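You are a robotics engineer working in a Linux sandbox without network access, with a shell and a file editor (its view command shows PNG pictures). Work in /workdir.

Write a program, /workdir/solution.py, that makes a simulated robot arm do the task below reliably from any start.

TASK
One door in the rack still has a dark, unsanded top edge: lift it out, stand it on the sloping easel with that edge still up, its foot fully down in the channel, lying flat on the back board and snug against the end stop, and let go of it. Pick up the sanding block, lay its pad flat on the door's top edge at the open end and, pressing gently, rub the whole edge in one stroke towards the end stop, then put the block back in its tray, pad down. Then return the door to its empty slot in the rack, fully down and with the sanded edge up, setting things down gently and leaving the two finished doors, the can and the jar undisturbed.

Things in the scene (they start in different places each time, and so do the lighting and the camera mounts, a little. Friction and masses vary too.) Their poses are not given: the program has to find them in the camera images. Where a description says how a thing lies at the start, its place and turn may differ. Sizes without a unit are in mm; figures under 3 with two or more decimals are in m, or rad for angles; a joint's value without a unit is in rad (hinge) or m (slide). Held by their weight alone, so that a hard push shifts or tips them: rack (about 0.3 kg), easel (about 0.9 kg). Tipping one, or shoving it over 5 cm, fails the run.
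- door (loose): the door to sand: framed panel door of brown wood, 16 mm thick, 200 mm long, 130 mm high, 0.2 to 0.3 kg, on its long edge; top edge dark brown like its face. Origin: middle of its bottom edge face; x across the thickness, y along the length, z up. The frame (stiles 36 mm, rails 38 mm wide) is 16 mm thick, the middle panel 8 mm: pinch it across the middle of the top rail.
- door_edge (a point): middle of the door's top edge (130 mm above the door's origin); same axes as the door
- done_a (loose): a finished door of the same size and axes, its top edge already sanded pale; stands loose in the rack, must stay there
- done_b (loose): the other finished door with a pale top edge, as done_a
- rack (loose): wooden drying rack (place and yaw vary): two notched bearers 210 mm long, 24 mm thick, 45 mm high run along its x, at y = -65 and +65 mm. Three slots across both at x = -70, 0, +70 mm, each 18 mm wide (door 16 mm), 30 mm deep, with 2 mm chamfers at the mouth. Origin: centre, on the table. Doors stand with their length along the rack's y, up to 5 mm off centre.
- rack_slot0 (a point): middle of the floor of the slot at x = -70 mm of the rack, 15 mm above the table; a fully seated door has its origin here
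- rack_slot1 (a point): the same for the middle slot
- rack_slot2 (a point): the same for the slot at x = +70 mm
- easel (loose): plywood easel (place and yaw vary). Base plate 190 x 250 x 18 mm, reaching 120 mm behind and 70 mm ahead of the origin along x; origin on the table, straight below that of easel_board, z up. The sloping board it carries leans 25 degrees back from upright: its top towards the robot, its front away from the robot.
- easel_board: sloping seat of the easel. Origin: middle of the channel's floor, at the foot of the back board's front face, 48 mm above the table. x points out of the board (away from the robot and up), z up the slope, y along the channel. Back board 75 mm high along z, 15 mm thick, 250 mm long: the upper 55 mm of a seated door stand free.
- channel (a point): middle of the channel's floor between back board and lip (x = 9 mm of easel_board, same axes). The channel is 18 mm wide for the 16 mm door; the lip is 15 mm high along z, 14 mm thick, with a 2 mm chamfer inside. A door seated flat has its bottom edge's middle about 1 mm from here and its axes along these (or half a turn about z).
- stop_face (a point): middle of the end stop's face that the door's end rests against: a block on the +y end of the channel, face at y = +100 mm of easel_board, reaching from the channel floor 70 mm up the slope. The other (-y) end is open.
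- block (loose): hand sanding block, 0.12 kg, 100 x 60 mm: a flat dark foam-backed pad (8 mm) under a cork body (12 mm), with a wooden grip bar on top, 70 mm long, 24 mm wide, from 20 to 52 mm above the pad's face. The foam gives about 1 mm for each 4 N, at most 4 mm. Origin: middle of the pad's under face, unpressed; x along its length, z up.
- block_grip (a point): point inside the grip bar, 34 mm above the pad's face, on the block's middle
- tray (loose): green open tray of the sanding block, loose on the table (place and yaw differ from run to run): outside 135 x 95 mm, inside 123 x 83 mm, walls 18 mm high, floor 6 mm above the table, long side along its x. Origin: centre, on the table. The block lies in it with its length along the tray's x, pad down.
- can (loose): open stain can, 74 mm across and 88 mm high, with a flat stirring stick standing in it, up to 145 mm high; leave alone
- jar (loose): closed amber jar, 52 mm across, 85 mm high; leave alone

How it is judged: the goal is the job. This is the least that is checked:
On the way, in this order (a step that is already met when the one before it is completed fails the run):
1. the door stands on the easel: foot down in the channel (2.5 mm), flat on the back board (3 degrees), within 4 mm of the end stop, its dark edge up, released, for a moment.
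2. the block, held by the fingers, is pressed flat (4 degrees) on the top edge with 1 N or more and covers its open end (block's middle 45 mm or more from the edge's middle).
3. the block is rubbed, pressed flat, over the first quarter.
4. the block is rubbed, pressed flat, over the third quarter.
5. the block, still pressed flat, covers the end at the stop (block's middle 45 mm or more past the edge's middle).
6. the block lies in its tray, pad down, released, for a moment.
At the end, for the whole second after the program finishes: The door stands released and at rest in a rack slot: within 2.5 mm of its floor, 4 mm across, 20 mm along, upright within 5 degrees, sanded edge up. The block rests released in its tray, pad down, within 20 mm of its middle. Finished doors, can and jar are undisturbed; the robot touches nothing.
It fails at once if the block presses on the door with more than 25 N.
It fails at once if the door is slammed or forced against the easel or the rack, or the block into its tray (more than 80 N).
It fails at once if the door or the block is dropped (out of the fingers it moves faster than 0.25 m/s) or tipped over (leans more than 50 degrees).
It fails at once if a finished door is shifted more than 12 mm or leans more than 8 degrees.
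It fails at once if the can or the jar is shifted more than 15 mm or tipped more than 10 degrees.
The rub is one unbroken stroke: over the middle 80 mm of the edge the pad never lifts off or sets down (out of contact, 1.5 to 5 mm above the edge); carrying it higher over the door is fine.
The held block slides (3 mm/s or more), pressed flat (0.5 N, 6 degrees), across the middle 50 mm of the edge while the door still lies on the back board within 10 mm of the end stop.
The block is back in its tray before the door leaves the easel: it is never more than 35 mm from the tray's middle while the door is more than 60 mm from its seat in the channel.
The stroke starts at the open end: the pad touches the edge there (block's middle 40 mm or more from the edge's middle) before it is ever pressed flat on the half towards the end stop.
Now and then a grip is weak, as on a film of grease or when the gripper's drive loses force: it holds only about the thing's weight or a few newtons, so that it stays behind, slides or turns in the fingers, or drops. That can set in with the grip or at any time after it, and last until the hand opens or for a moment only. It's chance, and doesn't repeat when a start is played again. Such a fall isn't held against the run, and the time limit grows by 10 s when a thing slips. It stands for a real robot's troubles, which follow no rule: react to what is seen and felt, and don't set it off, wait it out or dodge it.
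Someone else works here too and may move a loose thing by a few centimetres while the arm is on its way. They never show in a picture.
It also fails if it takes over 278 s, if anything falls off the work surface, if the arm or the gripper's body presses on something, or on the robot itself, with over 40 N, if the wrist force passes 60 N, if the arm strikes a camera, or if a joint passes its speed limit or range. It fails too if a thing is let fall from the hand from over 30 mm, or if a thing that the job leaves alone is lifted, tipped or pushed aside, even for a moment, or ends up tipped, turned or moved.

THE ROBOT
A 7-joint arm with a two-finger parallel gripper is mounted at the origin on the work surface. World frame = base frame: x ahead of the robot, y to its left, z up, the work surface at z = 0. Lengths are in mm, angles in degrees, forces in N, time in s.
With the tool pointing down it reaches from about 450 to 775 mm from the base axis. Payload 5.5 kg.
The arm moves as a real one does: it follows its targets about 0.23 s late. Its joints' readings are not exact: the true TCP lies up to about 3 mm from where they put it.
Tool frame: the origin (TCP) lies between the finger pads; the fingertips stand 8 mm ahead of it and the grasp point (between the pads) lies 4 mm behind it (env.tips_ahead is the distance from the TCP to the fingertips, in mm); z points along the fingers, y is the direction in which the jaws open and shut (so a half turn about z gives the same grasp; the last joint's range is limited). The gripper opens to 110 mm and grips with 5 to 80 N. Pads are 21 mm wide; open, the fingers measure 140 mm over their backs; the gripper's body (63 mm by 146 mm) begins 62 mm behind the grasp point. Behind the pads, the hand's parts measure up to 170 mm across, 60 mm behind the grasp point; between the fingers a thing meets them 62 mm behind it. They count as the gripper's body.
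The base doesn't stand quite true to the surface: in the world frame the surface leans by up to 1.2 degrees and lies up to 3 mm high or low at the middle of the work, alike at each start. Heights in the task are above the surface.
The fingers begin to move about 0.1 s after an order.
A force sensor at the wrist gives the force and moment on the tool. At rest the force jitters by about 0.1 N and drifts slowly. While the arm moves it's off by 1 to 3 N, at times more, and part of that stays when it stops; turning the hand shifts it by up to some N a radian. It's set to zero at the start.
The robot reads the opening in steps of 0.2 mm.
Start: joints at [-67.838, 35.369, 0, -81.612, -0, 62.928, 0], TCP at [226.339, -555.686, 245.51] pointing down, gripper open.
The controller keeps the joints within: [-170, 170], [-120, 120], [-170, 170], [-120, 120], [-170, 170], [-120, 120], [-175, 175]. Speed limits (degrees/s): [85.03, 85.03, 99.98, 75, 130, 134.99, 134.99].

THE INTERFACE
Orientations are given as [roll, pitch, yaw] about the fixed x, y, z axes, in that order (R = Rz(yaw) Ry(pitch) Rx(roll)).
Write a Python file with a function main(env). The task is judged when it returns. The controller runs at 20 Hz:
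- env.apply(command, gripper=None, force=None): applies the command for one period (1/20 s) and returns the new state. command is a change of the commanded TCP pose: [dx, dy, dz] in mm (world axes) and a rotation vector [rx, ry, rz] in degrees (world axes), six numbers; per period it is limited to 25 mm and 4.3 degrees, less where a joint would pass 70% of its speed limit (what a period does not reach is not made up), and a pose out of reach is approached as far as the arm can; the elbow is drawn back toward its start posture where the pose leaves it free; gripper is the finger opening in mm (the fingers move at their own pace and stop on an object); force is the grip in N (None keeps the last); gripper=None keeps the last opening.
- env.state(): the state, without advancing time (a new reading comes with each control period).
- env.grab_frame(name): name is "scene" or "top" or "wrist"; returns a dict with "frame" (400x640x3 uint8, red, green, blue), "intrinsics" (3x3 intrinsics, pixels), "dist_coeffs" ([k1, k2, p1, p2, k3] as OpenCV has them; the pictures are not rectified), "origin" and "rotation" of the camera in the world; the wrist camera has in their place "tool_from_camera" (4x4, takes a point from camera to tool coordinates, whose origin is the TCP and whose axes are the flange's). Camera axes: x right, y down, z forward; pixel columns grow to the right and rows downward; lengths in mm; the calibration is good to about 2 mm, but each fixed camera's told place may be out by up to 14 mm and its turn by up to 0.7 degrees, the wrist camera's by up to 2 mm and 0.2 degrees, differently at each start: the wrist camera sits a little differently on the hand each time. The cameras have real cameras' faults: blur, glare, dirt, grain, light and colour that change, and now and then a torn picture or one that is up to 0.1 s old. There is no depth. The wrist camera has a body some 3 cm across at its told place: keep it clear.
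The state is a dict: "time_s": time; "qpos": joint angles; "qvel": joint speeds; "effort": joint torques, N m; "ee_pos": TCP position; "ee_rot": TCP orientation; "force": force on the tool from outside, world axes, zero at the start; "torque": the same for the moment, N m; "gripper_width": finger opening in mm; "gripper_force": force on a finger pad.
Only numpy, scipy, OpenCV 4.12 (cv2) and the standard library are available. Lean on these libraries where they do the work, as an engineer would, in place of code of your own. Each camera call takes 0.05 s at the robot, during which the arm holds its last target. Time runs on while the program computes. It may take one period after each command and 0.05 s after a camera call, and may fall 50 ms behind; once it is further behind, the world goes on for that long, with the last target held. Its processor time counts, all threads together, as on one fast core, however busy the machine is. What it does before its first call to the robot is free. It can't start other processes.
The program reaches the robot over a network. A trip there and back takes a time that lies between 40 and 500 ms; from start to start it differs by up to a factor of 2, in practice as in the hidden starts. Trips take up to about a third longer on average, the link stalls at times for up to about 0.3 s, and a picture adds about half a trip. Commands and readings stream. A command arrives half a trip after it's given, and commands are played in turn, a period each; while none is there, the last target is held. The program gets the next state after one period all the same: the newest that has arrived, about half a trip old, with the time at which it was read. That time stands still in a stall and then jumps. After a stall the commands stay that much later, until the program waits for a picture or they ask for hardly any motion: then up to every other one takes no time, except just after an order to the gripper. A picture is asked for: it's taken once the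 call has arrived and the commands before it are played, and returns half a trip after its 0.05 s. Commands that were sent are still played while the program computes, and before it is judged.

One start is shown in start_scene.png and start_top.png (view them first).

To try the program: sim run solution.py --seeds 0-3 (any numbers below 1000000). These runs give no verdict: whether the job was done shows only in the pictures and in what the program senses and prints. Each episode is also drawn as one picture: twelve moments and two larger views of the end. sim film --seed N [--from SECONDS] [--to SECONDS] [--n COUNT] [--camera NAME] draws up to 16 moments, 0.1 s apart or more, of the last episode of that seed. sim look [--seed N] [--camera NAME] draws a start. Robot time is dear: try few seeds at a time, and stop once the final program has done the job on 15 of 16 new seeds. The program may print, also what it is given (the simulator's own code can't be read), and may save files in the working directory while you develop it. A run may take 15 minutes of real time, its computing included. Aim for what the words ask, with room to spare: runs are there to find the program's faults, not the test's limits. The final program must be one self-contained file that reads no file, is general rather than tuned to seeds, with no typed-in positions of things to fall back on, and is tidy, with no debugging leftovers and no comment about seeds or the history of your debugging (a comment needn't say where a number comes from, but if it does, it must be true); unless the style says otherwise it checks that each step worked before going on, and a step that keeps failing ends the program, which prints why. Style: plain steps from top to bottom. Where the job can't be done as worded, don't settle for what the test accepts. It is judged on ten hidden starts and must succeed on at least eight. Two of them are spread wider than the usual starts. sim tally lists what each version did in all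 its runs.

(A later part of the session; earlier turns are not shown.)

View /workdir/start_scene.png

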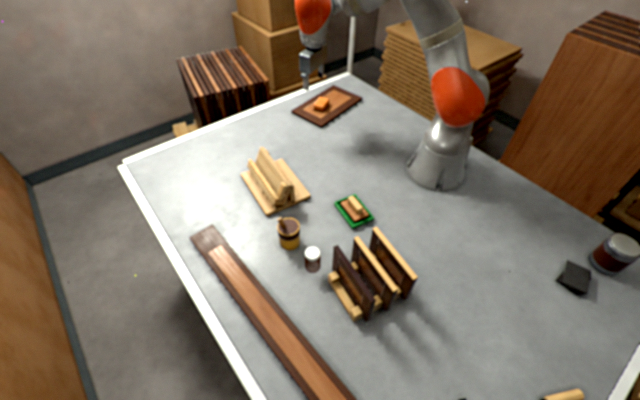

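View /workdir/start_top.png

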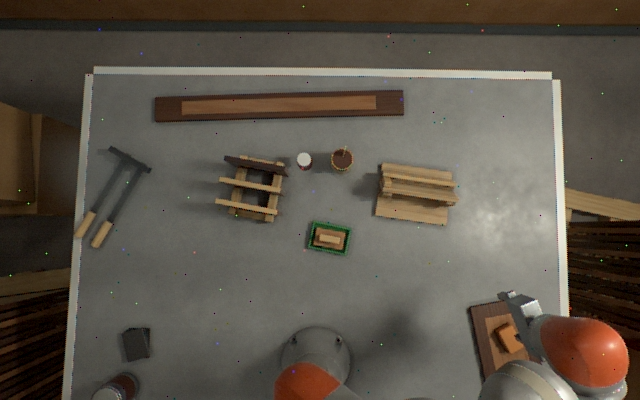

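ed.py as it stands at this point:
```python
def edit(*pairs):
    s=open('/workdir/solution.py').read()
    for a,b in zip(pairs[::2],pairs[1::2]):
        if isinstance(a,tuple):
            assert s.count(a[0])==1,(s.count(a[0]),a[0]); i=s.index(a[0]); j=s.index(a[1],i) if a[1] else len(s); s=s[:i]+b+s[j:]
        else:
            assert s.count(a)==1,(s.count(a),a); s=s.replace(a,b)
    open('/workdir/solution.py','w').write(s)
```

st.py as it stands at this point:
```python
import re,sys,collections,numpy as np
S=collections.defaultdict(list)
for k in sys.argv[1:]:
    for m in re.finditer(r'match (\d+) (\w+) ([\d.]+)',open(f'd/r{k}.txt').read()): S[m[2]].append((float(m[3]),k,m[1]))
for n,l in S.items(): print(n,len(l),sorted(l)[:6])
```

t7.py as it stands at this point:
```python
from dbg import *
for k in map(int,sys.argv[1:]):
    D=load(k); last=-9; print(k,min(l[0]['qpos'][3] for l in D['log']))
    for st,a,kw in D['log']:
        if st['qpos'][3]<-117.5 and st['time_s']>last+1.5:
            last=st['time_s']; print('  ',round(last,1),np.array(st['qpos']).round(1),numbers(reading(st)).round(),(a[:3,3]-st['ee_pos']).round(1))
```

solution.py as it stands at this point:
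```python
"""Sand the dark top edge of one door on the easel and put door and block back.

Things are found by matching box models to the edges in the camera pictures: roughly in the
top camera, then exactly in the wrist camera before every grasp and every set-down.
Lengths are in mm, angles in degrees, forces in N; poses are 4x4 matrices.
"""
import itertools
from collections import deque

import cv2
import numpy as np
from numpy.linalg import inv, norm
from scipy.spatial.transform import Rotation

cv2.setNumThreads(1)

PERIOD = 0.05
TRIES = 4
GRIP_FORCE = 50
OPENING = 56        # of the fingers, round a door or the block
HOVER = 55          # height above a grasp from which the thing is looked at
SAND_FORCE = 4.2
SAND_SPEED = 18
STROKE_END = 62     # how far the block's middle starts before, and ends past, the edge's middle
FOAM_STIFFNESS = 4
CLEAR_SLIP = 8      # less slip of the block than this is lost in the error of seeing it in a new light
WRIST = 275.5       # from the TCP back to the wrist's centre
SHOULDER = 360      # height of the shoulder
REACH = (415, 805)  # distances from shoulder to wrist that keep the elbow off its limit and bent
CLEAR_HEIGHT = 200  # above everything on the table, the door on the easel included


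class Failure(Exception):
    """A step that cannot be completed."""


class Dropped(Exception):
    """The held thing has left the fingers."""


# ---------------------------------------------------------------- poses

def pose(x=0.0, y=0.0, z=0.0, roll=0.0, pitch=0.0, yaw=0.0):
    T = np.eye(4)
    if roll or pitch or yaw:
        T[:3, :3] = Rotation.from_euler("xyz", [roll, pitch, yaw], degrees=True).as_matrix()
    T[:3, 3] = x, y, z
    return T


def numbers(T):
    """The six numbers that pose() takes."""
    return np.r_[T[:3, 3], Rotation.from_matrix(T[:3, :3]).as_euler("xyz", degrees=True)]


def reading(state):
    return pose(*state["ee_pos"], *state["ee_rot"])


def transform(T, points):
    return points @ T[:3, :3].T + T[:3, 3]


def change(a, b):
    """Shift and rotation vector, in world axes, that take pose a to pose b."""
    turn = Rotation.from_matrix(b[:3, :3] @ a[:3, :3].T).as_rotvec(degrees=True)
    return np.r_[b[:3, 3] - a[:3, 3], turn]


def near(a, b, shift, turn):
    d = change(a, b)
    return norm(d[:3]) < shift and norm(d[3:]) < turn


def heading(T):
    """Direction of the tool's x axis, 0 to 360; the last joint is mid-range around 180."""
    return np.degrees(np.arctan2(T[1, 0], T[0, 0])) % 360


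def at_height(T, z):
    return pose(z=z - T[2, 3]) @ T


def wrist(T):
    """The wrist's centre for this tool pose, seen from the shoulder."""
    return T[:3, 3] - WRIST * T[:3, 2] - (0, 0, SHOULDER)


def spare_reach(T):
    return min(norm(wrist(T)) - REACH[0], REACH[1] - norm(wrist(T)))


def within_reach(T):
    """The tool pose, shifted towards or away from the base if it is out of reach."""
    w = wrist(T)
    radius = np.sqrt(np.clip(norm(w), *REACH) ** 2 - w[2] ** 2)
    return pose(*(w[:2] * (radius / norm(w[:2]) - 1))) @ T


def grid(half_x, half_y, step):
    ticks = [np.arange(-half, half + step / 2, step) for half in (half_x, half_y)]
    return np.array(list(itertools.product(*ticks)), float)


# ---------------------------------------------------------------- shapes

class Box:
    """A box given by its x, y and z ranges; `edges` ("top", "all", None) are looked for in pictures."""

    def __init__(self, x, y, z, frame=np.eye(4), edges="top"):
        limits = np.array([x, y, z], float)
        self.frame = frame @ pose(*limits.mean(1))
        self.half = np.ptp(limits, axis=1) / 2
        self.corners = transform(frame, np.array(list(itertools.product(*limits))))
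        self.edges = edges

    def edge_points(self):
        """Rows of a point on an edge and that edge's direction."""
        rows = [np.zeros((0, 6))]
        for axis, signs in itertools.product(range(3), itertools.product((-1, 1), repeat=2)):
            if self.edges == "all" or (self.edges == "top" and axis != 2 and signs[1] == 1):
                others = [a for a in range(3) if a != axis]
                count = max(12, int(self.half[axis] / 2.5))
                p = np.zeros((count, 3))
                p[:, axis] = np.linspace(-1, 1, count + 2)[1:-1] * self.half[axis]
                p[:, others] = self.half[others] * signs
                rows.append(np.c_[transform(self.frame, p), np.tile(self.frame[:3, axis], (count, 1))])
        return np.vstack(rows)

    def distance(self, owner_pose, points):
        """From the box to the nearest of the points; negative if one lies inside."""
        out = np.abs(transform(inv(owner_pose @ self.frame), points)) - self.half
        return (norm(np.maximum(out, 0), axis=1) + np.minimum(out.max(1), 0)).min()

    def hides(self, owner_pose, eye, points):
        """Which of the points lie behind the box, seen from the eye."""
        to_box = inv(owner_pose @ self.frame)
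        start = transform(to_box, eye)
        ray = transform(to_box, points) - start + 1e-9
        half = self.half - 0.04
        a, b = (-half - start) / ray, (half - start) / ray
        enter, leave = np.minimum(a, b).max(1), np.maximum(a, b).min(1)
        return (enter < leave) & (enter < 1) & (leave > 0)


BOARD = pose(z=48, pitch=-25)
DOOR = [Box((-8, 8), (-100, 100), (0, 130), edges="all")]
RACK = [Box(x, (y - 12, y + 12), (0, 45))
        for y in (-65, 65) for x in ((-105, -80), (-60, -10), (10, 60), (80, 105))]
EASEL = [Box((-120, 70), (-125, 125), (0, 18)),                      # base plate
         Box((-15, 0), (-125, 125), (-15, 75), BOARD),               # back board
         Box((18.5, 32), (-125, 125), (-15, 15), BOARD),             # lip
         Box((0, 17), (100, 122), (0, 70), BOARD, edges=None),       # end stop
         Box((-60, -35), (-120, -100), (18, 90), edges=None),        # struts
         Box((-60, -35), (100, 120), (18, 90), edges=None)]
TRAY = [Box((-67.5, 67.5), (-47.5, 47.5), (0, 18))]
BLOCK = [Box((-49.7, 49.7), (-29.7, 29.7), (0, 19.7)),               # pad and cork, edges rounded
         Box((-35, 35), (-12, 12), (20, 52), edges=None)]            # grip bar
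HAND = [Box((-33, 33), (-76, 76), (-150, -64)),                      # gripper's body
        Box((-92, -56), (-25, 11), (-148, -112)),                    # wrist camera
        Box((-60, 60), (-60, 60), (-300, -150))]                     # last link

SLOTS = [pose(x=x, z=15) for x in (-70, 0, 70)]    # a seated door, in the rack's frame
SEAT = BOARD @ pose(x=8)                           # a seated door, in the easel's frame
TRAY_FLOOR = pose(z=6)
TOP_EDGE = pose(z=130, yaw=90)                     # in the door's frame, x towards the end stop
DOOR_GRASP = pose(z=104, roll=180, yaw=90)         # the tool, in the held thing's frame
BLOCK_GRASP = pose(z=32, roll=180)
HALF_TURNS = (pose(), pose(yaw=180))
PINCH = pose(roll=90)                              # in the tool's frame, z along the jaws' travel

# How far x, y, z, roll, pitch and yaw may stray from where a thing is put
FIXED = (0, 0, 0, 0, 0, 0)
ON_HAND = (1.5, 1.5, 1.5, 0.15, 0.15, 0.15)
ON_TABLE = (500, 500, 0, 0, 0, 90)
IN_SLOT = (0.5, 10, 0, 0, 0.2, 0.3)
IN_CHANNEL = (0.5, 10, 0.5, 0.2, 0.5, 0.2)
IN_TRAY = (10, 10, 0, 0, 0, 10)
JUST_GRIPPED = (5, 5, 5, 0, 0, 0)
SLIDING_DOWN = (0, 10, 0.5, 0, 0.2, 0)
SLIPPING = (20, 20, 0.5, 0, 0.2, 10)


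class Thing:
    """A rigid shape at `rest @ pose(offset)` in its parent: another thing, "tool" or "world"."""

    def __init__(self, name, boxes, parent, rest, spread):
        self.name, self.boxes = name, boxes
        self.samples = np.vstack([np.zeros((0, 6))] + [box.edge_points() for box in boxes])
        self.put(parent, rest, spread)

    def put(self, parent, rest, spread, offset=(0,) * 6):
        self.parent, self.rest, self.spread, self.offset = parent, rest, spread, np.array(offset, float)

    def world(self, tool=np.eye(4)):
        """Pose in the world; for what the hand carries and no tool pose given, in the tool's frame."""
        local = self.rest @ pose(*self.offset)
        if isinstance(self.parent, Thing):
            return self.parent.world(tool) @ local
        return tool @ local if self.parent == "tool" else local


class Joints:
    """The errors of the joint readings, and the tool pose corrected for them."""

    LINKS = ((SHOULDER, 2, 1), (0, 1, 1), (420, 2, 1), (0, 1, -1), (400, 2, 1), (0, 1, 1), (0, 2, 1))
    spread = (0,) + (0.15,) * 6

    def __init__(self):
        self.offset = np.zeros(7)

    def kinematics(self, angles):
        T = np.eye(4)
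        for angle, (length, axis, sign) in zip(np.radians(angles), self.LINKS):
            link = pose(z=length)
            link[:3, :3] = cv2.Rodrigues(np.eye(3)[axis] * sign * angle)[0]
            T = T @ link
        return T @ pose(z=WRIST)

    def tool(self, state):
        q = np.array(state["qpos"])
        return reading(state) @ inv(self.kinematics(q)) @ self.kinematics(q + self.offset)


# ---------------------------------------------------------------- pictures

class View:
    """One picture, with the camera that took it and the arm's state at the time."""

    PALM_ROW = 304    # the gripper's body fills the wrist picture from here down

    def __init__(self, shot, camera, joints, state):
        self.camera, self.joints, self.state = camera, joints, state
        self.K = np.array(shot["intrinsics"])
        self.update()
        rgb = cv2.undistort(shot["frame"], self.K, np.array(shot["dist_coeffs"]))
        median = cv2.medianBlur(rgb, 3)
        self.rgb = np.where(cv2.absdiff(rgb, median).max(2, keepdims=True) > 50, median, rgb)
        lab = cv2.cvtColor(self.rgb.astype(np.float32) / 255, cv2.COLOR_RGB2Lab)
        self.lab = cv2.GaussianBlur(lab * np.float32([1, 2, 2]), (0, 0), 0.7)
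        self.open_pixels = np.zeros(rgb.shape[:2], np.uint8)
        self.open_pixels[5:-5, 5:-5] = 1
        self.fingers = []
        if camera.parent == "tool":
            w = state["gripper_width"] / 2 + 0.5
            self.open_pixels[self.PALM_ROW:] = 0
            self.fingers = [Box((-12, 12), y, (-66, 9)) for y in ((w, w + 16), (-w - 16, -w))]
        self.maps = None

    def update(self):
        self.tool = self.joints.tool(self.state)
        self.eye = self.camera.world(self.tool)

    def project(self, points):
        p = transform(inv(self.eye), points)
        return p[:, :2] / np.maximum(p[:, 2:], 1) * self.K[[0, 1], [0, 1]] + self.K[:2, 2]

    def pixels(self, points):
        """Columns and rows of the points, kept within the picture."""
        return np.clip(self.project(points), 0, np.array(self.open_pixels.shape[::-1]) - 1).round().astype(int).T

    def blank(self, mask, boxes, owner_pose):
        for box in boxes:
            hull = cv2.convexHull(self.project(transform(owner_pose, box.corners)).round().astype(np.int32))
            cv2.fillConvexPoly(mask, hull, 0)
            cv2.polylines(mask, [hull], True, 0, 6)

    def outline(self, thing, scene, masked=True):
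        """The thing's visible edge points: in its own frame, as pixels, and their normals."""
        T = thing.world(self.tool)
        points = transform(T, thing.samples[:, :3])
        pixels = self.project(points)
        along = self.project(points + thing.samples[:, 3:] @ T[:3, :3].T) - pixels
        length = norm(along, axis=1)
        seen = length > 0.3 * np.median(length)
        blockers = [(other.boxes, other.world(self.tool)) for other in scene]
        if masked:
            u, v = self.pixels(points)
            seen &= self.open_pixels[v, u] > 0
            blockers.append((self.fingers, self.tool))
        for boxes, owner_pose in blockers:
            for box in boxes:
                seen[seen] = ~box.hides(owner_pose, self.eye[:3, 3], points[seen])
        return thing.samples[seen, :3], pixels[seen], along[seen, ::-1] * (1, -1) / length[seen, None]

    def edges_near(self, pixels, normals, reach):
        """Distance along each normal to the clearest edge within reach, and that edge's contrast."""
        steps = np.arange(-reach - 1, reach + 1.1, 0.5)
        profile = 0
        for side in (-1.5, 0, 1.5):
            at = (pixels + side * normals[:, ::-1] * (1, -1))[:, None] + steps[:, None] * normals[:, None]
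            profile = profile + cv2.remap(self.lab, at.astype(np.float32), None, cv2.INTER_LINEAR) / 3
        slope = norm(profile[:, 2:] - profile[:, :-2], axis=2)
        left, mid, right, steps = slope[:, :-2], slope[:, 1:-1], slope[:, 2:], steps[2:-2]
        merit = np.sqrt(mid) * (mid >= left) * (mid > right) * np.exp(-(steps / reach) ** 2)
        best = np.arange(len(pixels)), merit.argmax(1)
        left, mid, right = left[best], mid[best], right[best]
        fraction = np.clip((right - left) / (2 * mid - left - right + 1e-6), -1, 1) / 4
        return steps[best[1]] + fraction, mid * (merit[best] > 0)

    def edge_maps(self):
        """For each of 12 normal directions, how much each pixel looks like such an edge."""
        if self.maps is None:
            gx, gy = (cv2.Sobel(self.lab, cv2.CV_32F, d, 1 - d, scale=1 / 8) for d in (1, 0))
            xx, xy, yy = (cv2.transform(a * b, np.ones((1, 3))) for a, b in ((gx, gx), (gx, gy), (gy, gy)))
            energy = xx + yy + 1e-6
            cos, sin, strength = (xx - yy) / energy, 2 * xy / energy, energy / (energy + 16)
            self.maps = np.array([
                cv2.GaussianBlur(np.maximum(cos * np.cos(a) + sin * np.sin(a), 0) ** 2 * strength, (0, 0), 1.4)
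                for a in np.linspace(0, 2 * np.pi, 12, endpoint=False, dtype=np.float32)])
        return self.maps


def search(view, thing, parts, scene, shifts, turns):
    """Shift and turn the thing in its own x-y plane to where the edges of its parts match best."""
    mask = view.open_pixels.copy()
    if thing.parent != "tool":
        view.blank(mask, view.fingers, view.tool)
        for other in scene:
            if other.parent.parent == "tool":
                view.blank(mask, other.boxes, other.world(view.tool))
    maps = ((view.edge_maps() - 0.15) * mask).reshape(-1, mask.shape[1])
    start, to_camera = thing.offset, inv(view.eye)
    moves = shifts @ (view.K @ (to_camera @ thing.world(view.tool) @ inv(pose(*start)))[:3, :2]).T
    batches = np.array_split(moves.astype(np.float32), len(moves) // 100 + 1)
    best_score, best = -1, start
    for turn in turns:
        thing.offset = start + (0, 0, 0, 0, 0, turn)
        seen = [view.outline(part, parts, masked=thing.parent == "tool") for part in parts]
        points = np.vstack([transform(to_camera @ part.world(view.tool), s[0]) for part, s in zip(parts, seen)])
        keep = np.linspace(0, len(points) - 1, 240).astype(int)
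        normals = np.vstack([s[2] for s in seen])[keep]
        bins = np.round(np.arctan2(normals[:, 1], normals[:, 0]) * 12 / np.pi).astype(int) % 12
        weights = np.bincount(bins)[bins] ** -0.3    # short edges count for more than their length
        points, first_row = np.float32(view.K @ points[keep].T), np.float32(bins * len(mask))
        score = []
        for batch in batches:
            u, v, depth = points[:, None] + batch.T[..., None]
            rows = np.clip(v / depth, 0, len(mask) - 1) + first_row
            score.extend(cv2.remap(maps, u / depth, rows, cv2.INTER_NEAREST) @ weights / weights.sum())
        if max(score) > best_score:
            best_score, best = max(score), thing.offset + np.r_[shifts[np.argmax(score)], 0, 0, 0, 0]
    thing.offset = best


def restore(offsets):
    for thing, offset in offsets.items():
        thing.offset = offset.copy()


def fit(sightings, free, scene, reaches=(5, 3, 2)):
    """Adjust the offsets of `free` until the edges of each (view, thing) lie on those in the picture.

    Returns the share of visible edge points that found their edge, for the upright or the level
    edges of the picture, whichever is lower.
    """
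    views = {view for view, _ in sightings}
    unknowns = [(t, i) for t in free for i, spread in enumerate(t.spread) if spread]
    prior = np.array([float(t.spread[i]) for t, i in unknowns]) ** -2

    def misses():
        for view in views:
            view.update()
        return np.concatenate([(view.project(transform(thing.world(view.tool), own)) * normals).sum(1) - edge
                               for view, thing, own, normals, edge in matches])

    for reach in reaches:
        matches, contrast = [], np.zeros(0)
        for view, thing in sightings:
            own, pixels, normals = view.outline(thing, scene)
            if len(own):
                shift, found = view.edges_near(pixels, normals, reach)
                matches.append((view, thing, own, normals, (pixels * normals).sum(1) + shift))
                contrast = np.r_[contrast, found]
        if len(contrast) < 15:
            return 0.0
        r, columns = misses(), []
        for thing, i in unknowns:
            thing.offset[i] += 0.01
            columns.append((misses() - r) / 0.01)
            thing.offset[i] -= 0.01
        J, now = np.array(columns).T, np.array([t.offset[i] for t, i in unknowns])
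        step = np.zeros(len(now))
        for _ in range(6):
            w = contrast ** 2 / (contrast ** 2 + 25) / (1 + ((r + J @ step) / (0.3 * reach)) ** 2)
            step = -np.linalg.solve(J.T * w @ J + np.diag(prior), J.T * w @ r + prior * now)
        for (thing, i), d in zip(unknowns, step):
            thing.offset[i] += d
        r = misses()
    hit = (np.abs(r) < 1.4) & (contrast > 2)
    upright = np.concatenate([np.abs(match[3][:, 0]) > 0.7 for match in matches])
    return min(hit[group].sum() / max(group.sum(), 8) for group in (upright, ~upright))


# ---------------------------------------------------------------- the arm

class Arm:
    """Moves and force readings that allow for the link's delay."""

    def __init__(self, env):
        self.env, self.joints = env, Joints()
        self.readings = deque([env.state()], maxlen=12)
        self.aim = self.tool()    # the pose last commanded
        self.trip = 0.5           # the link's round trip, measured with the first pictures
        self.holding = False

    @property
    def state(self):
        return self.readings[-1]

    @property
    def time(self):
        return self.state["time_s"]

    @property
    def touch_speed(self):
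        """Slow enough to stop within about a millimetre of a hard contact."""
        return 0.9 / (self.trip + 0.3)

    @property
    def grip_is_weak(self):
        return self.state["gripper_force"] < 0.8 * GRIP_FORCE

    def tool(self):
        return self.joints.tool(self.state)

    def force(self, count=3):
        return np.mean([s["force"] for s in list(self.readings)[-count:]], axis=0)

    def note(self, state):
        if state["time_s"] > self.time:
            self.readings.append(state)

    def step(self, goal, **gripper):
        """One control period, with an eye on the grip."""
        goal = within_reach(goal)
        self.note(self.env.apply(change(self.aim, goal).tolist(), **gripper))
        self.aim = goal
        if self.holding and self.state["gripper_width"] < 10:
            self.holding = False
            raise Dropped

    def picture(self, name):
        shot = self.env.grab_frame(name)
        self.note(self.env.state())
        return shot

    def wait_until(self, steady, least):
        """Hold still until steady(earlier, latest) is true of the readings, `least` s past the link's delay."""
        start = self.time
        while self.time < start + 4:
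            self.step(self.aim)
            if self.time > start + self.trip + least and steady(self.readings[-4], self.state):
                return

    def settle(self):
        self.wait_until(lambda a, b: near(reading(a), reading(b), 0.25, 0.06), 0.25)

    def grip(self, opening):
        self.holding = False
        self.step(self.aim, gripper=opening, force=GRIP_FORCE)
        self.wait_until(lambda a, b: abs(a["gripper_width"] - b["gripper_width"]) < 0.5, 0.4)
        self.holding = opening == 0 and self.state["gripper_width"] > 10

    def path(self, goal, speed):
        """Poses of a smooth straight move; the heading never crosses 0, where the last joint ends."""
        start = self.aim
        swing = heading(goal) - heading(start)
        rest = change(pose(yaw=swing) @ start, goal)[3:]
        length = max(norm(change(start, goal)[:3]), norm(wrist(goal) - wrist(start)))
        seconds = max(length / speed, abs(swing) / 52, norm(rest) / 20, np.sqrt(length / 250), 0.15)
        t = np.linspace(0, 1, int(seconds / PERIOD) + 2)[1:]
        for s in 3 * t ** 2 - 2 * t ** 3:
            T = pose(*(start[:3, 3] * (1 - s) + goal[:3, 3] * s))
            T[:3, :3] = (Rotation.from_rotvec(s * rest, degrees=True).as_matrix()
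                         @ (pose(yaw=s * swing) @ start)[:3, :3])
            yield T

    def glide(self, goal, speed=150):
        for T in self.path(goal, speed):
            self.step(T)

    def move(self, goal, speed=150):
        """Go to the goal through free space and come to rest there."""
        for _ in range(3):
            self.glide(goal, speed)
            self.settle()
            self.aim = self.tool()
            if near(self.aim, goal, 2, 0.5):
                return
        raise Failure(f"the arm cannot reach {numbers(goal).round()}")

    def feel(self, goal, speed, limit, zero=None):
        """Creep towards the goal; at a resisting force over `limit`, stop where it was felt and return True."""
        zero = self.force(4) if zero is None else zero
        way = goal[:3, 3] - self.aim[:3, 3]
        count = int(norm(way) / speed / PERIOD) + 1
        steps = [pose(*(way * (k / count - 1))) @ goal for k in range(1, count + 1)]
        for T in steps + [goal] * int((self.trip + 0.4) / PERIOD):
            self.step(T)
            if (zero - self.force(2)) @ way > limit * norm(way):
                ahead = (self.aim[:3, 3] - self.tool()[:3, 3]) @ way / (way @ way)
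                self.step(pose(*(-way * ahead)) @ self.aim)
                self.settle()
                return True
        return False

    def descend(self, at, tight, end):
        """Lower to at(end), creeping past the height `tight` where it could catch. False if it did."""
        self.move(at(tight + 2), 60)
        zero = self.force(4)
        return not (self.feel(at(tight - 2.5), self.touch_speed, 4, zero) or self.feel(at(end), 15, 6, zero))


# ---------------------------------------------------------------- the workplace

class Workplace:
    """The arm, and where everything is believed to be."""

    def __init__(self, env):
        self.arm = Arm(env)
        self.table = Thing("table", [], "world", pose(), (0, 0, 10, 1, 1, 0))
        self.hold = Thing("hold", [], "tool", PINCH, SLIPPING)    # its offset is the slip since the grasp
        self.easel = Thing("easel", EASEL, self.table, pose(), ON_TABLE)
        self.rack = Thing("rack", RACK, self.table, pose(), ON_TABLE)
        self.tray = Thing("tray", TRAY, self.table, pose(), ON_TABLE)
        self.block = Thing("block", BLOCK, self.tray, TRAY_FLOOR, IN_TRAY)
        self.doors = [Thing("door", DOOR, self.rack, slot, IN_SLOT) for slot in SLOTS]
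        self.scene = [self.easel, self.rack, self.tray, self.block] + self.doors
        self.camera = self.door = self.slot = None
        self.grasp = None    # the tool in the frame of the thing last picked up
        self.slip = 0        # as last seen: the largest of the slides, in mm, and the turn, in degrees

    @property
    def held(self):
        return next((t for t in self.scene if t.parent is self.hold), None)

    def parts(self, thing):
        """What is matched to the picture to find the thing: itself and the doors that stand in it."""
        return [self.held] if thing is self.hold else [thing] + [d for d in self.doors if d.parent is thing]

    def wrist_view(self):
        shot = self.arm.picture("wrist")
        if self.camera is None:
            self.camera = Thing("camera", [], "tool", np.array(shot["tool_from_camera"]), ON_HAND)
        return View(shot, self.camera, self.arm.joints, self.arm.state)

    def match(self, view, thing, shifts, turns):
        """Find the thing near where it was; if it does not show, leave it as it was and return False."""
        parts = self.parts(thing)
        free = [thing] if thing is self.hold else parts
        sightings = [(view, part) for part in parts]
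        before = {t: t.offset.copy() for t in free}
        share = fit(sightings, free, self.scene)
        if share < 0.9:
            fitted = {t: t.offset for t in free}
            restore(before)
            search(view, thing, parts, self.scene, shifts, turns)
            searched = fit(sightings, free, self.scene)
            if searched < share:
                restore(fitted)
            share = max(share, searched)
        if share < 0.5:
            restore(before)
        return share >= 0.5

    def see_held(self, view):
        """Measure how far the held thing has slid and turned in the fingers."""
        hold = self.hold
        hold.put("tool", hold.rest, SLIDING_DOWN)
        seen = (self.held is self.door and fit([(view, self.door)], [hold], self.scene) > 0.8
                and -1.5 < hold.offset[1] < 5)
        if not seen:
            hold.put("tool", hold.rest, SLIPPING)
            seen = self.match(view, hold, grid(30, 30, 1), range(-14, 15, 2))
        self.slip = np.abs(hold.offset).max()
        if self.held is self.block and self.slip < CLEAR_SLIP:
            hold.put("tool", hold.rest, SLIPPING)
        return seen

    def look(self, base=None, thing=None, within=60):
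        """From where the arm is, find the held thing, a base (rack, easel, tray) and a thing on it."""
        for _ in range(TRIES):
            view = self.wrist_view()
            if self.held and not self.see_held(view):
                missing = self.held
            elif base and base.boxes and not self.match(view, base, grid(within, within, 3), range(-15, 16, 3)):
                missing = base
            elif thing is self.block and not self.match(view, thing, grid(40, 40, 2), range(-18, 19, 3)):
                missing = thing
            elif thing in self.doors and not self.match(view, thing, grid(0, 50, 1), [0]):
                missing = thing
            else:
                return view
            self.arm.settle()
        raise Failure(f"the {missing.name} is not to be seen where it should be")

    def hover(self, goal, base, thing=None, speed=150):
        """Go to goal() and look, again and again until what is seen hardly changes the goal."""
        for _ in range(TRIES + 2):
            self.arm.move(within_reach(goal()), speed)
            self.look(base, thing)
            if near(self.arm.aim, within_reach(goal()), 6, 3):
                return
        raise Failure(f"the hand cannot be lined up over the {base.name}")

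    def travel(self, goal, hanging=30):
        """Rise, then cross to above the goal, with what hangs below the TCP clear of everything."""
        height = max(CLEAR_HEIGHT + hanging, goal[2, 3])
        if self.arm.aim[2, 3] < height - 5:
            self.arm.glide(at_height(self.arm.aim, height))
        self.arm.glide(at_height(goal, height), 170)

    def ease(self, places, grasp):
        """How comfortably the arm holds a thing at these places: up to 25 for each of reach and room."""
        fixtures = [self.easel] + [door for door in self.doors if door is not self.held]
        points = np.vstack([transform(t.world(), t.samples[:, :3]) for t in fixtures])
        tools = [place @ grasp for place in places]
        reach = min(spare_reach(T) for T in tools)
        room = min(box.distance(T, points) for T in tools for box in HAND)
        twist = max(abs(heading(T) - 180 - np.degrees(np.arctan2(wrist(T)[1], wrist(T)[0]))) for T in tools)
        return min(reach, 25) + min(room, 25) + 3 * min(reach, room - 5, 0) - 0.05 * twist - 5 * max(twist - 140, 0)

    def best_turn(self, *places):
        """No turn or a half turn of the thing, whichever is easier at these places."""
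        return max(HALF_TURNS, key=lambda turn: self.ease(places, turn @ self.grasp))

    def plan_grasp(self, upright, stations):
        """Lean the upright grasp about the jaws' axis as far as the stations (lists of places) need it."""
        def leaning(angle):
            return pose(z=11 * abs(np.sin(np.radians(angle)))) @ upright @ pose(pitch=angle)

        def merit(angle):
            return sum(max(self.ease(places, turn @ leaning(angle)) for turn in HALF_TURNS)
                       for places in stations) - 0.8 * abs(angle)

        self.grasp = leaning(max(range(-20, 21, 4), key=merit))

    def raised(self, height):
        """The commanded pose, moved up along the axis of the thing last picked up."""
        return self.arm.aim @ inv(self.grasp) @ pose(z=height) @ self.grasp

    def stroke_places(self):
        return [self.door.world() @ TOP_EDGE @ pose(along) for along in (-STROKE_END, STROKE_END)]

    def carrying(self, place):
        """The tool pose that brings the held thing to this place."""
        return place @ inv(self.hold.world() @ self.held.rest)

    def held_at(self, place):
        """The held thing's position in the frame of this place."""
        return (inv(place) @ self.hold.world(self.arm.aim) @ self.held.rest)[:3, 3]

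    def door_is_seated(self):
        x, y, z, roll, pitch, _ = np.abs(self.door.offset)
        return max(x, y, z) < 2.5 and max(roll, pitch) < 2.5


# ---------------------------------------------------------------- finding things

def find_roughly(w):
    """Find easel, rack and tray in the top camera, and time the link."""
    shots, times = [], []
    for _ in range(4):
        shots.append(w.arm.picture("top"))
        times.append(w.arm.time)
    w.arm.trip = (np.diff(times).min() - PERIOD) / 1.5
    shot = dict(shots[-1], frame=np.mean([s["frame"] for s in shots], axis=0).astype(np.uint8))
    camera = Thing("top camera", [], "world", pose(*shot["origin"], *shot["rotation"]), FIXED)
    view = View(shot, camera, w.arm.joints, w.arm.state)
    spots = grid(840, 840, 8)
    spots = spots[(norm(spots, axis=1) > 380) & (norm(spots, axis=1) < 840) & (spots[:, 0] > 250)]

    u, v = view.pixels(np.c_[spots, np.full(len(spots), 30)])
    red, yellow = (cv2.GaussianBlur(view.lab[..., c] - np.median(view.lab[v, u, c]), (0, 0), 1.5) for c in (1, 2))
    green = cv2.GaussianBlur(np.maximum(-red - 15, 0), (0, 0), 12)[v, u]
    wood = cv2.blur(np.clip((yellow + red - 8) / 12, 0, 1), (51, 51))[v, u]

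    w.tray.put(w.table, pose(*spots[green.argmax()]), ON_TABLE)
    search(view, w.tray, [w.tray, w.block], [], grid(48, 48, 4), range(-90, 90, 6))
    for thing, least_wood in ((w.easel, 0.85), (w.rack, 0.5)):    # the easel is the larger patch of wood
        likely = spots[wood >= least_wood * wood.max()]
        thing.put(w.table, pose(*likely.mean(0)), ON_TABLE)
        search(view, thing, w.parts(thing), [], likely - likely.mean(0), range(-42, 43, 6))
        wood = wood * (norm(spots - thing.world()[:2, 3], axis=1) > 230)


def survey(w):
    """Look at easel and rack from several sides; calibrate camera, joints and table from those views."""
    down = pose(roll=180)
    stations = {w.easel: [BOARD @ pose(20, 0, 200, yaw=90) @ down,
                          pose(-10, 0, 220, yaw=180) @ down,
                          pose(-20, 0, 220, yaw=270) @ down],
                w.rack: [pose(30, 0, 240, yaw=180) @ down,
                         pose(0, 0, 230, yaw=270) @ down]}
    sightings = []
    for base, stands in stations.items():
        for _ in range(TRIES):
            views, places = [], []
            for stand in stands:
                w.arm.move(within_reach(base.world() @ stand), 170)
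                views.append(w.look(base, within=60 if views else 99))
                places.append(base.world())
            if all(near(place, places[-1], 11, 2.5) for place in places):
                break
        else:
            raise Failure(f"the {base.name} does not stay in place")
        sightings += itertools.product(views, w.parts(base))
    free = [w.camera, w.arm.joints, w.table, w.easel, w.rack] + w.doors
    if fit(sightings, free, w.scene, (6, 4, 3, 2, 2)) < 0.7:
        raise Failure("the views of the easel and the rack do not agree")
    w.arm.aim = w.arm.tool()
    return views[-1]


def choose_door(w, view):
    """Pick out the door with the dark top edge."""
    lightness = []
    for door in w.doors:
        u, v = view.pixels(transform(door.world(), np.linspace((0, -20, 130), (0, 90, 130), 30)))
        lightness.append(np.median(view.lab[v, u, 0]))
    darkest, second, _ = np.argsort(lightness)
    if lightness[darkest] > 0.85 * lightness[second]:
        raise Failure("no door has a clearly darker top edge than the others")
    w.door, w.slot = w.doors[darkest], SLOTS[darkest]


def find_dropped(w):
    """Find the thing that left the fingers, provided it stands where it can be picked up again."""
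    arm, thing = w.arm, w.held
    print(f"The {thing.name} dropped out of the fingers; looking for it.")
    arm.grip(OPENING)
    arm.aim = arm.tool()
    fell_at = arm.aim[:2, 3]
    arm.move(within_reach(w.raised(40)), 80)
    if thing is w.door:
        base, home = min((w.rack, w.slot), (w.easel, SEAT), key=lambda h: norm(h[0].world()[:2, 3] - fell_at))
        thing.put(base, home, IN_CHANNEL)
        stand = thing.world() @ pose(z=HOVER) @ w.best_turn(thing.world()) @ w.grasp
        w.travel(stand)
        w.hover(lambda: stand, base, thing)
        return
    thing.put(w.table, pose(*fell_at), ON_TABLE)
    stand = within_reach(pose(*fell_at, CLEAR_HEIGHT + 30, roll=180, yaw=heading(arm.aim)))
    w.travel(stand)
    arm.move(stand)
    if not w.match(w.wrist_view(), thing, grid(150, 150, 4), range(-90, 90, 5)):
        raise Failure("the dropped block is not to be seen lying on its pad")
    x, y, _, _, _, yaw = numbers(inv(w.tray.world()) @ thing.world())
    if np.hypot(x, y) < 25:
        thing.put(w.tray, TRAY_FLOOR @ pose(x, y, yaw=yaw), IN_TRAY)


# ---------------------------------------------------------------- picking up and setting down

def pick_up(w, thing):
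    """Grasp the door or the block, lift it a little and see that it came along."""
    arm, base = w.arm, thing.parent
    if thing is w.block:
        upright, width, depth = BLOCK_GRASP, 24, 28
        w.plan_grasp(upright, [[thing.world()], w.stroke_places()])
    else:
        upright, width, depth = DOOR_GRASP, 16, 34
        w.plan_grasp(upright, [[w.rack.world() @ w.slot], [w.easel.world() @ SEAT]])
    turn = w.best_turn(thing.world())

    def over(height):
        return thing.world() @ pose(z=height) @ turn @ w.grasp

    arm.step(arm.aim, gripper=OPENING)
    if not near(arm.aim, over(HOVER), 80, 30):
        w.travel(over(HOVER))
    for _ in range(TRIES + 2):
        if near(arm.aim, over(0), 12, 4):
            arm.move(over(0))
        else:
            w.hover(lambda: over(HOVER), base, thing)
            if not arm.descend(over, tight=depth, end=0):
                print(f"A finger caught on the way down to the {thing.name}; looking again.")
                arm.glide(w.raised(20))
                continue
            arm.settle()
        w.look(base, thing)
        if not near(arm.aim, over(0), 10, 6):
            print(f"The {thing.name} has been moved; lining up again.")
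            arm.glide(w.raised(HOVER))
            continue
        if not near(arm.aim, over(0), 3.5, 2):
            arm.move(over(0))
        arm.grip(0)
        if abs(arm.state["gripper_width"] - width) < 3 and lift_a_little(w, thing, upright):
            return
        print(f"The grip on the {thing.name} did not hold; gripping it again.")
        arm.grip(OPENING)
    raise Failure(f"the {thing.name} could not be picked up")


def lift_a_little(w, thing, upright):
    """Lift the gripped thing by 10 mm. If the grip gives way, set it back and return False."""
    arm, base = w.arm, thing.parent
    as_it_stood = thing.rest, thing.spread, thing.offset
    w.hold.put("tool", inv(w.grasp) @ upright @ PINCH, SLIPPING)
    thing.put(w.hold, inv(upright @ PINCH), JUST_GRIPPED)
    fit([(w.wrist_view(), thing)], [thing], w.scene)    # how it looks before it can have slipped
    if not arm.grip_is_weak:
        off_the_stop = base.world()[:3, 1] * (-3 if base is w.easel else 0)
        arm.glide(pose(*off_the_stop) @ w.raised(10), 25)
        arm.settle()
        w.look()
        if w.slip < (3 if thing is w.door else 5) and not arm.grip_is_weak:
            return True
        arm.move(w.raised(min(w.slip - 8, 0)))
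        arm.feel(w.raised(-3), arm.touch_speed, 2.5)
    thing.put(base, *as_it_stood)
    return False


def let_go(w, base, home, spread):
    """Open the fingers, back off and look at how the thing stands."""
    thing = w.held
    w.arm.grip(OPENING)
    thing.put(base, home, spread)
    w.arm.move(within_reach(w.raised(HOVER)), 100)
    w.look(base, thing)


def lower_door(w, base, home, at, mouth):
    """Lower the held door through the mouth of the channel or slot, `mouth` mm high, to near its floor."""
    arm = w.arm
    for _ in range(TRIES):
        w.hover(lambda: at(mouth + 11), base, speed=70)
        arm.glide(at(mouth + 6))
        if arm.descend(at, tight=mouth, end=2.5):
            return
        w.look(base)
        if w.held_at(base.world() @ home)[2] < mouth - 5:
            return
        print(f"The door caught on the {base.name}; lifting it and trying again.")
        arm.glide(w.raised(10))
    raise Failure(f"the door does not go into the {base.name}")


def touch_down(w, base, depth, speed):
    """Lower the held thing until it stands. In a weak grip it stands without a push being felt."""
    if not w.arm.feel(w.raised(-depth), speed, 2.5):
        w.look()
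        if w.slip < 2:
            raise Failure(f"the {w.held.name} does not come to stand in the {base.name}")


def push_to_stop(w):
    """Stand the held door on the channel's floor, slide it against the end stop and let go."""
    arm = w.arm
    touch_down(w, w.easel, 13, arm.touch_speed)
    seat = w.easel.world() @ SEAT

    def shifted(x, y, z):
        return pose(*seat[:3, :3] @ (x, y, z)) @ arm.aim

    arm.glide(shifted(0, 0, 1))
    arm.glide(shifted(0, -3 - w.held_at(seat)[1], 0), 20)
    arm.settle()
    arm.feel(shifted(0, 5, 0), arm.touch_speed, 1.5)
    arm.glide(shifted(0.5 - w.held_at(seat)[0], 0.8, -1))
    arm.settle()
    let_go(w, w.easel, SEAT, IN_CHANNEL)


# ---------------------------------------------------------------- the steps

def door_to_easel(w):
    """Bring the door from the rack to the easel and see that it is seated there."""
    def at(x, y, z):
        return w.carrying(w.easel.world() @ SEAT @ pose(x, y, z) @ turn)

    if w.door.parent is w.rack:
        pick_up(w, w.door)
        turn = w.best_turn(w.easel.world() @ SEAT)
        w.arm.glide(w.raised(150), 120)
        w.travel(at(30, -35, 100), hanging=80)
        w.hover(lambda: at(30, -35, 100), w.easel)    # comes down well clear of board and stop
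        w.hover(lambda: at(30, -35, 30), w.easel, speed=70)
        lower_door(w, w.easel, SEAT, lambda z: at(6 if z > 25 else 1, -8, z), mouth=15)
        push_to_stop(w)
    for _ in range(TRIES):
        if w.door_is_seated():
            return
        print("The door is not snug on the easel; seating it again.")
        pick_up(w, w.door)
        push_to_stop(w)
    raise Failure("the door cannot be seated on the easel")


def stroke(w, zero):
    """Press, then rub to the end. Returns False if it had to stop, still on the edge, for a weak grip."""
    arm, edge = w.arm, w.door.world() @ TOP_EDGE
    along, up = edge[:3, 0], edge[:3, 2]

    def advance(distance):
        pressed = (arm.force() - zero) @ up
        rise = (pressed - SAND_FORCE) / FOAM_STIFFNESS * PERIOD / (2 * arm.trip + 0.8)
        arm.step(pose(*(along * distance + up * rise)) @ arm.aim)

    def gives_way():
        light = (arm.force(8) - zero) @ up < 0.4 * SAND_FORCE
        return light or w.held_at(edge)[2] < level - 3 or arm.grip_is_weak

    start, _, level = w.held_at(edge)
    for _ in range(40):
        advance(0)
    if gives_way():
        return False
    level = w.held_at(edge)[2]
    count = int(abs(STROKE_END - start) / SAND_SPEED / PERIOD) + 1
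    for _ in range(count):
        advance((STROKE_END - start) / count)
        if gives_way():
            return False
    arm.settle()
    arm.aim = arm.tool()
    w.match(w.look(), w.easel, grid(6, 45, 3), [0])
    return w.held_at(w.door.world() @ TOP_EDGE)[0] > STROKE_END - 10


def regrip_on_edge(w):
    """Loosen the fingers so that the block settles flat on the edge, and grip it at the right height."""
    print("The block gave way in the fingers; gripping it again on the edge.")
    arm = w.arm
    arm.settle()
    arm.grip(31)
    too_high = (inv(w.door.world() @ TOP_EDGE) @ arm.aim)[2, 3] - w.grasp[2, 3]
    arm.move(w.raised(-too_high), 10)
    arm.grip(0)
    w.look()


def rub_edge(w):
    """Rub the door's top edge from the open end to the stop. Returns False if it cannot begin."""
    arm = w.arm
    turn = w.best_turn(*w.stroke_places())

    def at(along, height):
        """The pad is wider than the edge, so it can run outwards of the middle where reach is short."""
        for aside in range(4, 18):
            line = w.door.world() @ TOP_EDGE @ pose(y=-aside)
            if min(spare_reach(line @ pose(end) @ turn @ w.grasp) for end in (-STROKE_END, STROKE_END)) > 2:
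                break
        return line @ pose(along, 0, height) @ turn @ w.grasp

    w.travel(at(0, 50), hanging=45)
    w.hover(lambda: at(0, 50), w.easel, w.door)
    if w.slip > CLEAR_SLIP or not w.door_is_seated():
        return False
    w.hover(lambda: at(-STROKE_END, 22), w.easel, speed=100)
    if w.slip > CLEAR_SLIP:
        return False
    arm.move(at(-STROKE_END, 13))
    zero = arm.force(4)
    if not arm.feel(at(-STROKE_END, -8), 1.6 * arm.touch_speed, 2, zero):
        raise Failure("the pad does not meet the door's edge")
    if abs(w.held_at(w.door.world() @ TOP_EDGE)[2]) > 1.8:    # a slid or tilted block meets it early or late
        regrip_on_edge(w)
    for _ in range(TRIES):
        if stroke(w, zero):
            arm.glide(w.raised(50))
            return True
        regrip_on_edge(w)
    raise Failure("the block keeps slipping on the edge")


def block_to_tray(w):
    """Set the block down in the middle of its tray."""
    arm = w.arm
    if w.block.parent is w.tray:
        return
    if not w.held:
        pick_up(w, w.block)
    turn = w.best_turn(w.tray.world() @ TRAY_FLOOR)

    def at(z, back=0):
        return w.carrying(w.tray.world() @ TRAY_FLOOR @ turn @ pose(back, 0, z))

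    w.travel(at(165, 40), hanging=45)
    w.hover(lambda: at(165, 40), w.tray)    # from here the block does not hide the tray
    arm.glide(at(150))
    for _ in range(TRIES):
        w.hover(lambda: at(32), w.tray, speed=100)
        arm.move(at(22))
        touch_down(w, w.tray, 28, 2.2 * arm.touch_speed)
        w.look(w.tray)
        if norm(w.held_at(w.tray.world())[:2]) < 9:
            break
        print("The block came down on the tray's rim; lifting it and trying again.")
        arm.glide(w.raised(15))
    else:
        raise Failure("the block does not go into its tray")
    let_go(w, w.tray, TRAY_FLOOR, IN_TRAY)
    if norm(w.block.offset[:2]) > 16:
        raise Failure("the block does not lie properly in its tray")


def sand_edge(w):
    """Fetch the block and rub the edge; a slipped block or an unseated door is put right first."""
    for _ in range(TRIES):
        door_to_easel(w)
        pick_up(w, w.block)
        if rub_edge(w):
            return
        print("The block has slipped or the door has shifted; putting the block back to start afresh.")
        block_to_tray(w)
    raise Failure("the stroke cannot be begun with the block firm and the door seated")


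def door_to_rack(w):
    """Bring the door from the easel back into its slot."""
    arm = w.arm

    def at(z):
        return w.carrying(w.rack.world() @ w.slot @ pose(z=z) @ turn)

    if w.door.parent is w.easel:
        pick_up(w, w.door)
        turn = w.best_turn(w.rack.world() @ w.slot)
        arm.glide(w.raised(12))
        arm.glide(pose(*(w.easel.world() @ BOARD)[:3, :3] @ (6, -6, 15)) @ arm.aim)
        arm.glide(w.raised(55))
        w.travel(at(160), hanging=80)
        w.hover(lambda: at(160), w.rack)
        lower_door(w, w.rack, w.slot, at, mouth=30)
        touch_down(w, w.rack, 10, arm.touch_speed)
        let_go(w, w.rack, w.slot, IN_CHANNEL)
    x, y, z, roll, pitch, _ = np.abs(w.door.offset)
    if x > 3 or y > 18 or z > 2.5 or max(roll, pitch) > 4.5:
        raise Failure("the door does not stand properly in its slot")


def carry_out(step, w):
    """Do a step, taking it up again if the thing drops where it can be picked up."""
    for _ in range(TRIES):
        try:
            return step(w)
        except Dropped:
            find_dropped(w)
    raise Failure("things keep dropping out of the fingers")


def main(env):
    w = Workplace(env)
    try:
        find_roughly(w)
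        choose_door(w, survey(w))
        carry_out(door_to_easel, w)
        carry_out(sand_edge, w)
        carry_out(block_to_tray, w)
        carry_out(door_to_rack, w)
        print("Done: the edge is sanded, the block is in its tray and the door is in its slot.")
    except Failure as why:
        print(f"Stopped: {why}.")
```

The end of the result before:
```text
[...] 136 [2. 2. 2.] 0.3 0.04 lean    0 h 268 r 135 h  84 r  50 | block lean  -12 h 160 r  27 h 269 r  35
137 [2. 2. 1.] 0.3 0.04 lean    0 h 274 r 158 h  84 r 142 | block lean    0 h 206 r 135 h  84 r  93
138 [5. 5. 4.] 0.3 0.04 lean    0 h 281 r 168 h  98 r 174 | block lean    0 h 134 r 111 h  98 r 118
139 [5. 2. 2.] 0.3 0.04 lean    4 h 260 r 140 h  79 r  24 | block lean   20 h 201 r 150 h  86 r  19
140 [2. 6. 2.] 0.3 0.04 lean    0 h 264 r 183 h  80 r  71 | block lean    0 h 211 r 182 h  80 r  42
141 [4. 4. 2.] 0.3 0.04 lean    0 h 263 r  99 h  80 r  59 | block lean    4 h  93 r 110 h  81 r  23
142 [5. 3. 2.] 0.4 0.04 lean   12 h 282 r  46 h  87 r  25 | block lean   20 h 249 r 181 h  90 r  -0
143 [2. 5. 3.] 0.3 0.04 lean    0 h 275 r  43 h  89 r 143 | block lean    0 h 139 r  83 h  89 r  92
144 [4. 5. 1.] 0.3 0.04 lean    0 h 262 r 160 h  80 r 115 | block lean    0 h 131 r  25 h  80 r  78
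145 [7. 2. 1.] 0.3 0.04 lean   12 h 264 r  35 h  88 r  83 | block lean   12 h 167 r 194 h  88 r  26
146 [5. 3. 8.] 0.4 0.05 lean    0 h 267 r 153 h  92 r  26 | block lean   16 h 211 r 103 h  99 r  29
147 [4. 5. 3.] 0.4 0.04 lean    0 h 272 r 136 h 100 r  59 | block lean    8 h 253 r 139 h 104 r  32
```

```bash
cd /workdir; python3 - <<'E'
from ed import edit
edit(
('    def stroke_places','    def carrying'),'''    def stroke_places(self, aside=ASIDE[-1]):
        """Where the block starts and ends its stroke, running this far outwards of the edge's middle."""
        return [self.door.world() @ TOP_EDGE @ pose(along, -aside) for along in (-STROKE_END, STROKE_END)]

''',
'FOAM_STIFFNESS = 4\n','ASIDE = range(4, 17)  # the pad is wider than the edge: it may run this far outwards, for reach\nFOAM_STIFFNESS = 4\n',
('        """The pad is wider than the edge, so','    w.travel(at(0, 50)'),'''        aside = next((a for a in ASIDE if all(spare_reach(p @ turn @ w.grasp) > 2 for p in w.stroke_places(a))),
                     ASIDE[-1])
        return w.door.world() @ TOP_EDGE @ pose(along, -aside, height) @ turn @ w.grasp

''')
s=open('wrap.py').read()
s=s.replace("def main(env):","""_pg=Workplace.plan_grasp
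def _plan(s,up,st):
    _pg(s,up,st); _p('  plan lean',round(numbers(inv(up)@s.grasp)[4]),[(round(heading(T)),round(spare_reach(T))) for T in [p[-1]@s.best_turn(*p)@s.grasp for p in st]])
Workplace.plan_grasp=_plan
def main(env):""")
open('wrap.py','w').write(s)
E
cat solution.py wrap.py > dev.py; sim run dev.py --seeds 123,127,131,142; grep -E "plan|cam" d/r1[6-9].txt | sed 's/cam.*trip/trip/'; python3 st.py 16 17 18 19; python3 t7.py 16 17 18 19 | grep -v '^  '
```

```text
seed 123: ran (172.64 s, 4.29 s of it while the program computed)
  peaks (forces smoothed over 0.04 s; joint_speed as a share of its limit): {'wrist_N': 19.0, 'joint_speed': 0.62}; upsets: ['easel was moved 18 mm at 4.0 s']
  printed:
    Done: the edge is sanded, the block is in its tray and the door is in its slot.
    log 18
seed 127: ran (181.37 s, 3.57 s of it while the program computed)
  peaks (forces smoothed over 0.04 s; joint_speed as a share of its limit): {'wrist_N': 15.76, 'joint_speed': 0.52}
  printed:
    Done: the edge is sanded, the block is in its tray and the door is in its slot.
    log 19
seed 131: ran (168.13 s, 4.47 s of it while the program computed)
  peaks (forces smoothed over 0.04 s; joint_speed as a share of its limit): {'wrist_N': 7.0, 'joint_speed': 0.52}
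  printed:
    Done: the edge is sanded, the block is in its tray and the door is in its slot.
    log 17
seed 142: ran (131.12 s, 9.57 s of it while the program computed)
  peaks (forces smoothed over 0.04 s; joint_speed as a share of its limit): {'wrist_N': 8.18, 'joint_speed': 0.52}
  printed:
    The grip on the block did not hold; gripping it again.
    The grip on the block did not hold; gripping it again.
    The grip on the block did not hold; gripping it again.
    The block has been moved; lining up again.
    The grip on the block did not hold; gripping it again.
    The grip on the block did not hold; gripping it again.
    Stopped: the block could not be picked up.
    log 16
seed 123 drawn, picture: /workdir/pics/film_22_123.png
seed 127 drawn, picture: /workdir/pics/film_22_127.png
seed 131 drawn, picture: /workdir/pics/film_22_131.png
seed 142 drawn, picture: /workdir/pics/film_22_142.png
4 run
d/r16.txt:  18.9 trip 0.16106666666666666 easel [ 477.04 -239.76   -9.61] rack [385.17 302.54  10.16] tray [527.91  72.    72.01]
d/r16.txt:  18.9   plan lean 20 [(281, 77), (89, 31)]
d/r16.txt:  61.3   plan lean 20 [(252, 174), (89, -3)]
d/r17.txt:  20.6 trip 0.24446666666666672 easel [ 586.78 -358.86  -12.  ] rack [554.66 249.8   -8.25] tray [559.93  76.    -6.  ]
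d/r17.txt:  20.6   plan lean 0 [(262, 130), (78, 136)]
d/r17.txt:  63.3   plan lean 20 [(174, 140), (86, 151)]
d/r17.txt: 127.5   plan lean 0 [(262, 130), (78, 136)]
d/r18.txt:  20.5 trip 0.25553333333333333 easel [ 495.11 -247.86   -8.64] rack [612.05 185.38  -7.54] tray [551.91  12.   -42.  ]
d/r18.txt:  20.5   plan lean 12 [(263, 70), (86, 30)]
d/r18.txt:  65.4   plan lean 20 [(138, 173), (90, 20)]
d/r18.txt: 130.1   plan lean 12 [(263, 71), (86, 30)]
d/r19.txt:  21.0 trip 0.2833333333333333 easel [ 526.67 -230.08   -3.85] rack [606.15 234.47   9.03] tray [519.91  32.    78.01]
d/r19.txt:  21.0   plan lean 0 [(279, 175), (86, 26)]
d/r19.txt:  65.6   plan lean 12 [(258, 132), (91, 25)]
d/r19.txt: 136.3   plan lean 0 [(279, 175), (86, 26)]
easel 44 [(0.7, '16', '13'), (0.76, '16', '14'), (0.77, '18', '23'), (0.78, '18', '4'), (0.83, '16', '15'), (0.84, '16', '17')]
rack 25 [(0.65, '19', '7'), (0.74, '16', '10'), (0.82, '16', '8'), (0.82, '18', '7'), (0.84, '17', '7'), (0.85, '17', '8')]
door 24 [(0.0, '16', '10'), (0.7, '17', '10'), (0.83, '17', '35'), (0.83, '17', '9'), (0.88, '16', '9'), (0.92, '16', '17')]
hold 33 [(0.03, '16', '12'), (0.47, '16', '14'), (0.69, '16', '16'), (0.83, '17', '12'), (0.87, '16', '15'), (0.92, '19', '21')]
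tray 34 [(0.67, '18', '18'), (0.7, '18', '17'), (0.73, '16', '30'), (0.84, '16', '31'), (0.84, '16', '33'), (0.93, '18', '19')]
block 25 [(0.29, '16', '38'), (0.53, '16', '35'), (0.59, '16', '20'), (0.59, '16', '23'), (0.59, '16', '26'), (0.68, '16', '29')]
16 -119.25102428767421
17 -100.17271290270328
18 -119.24999279458248
19 -118.12148872800987
```

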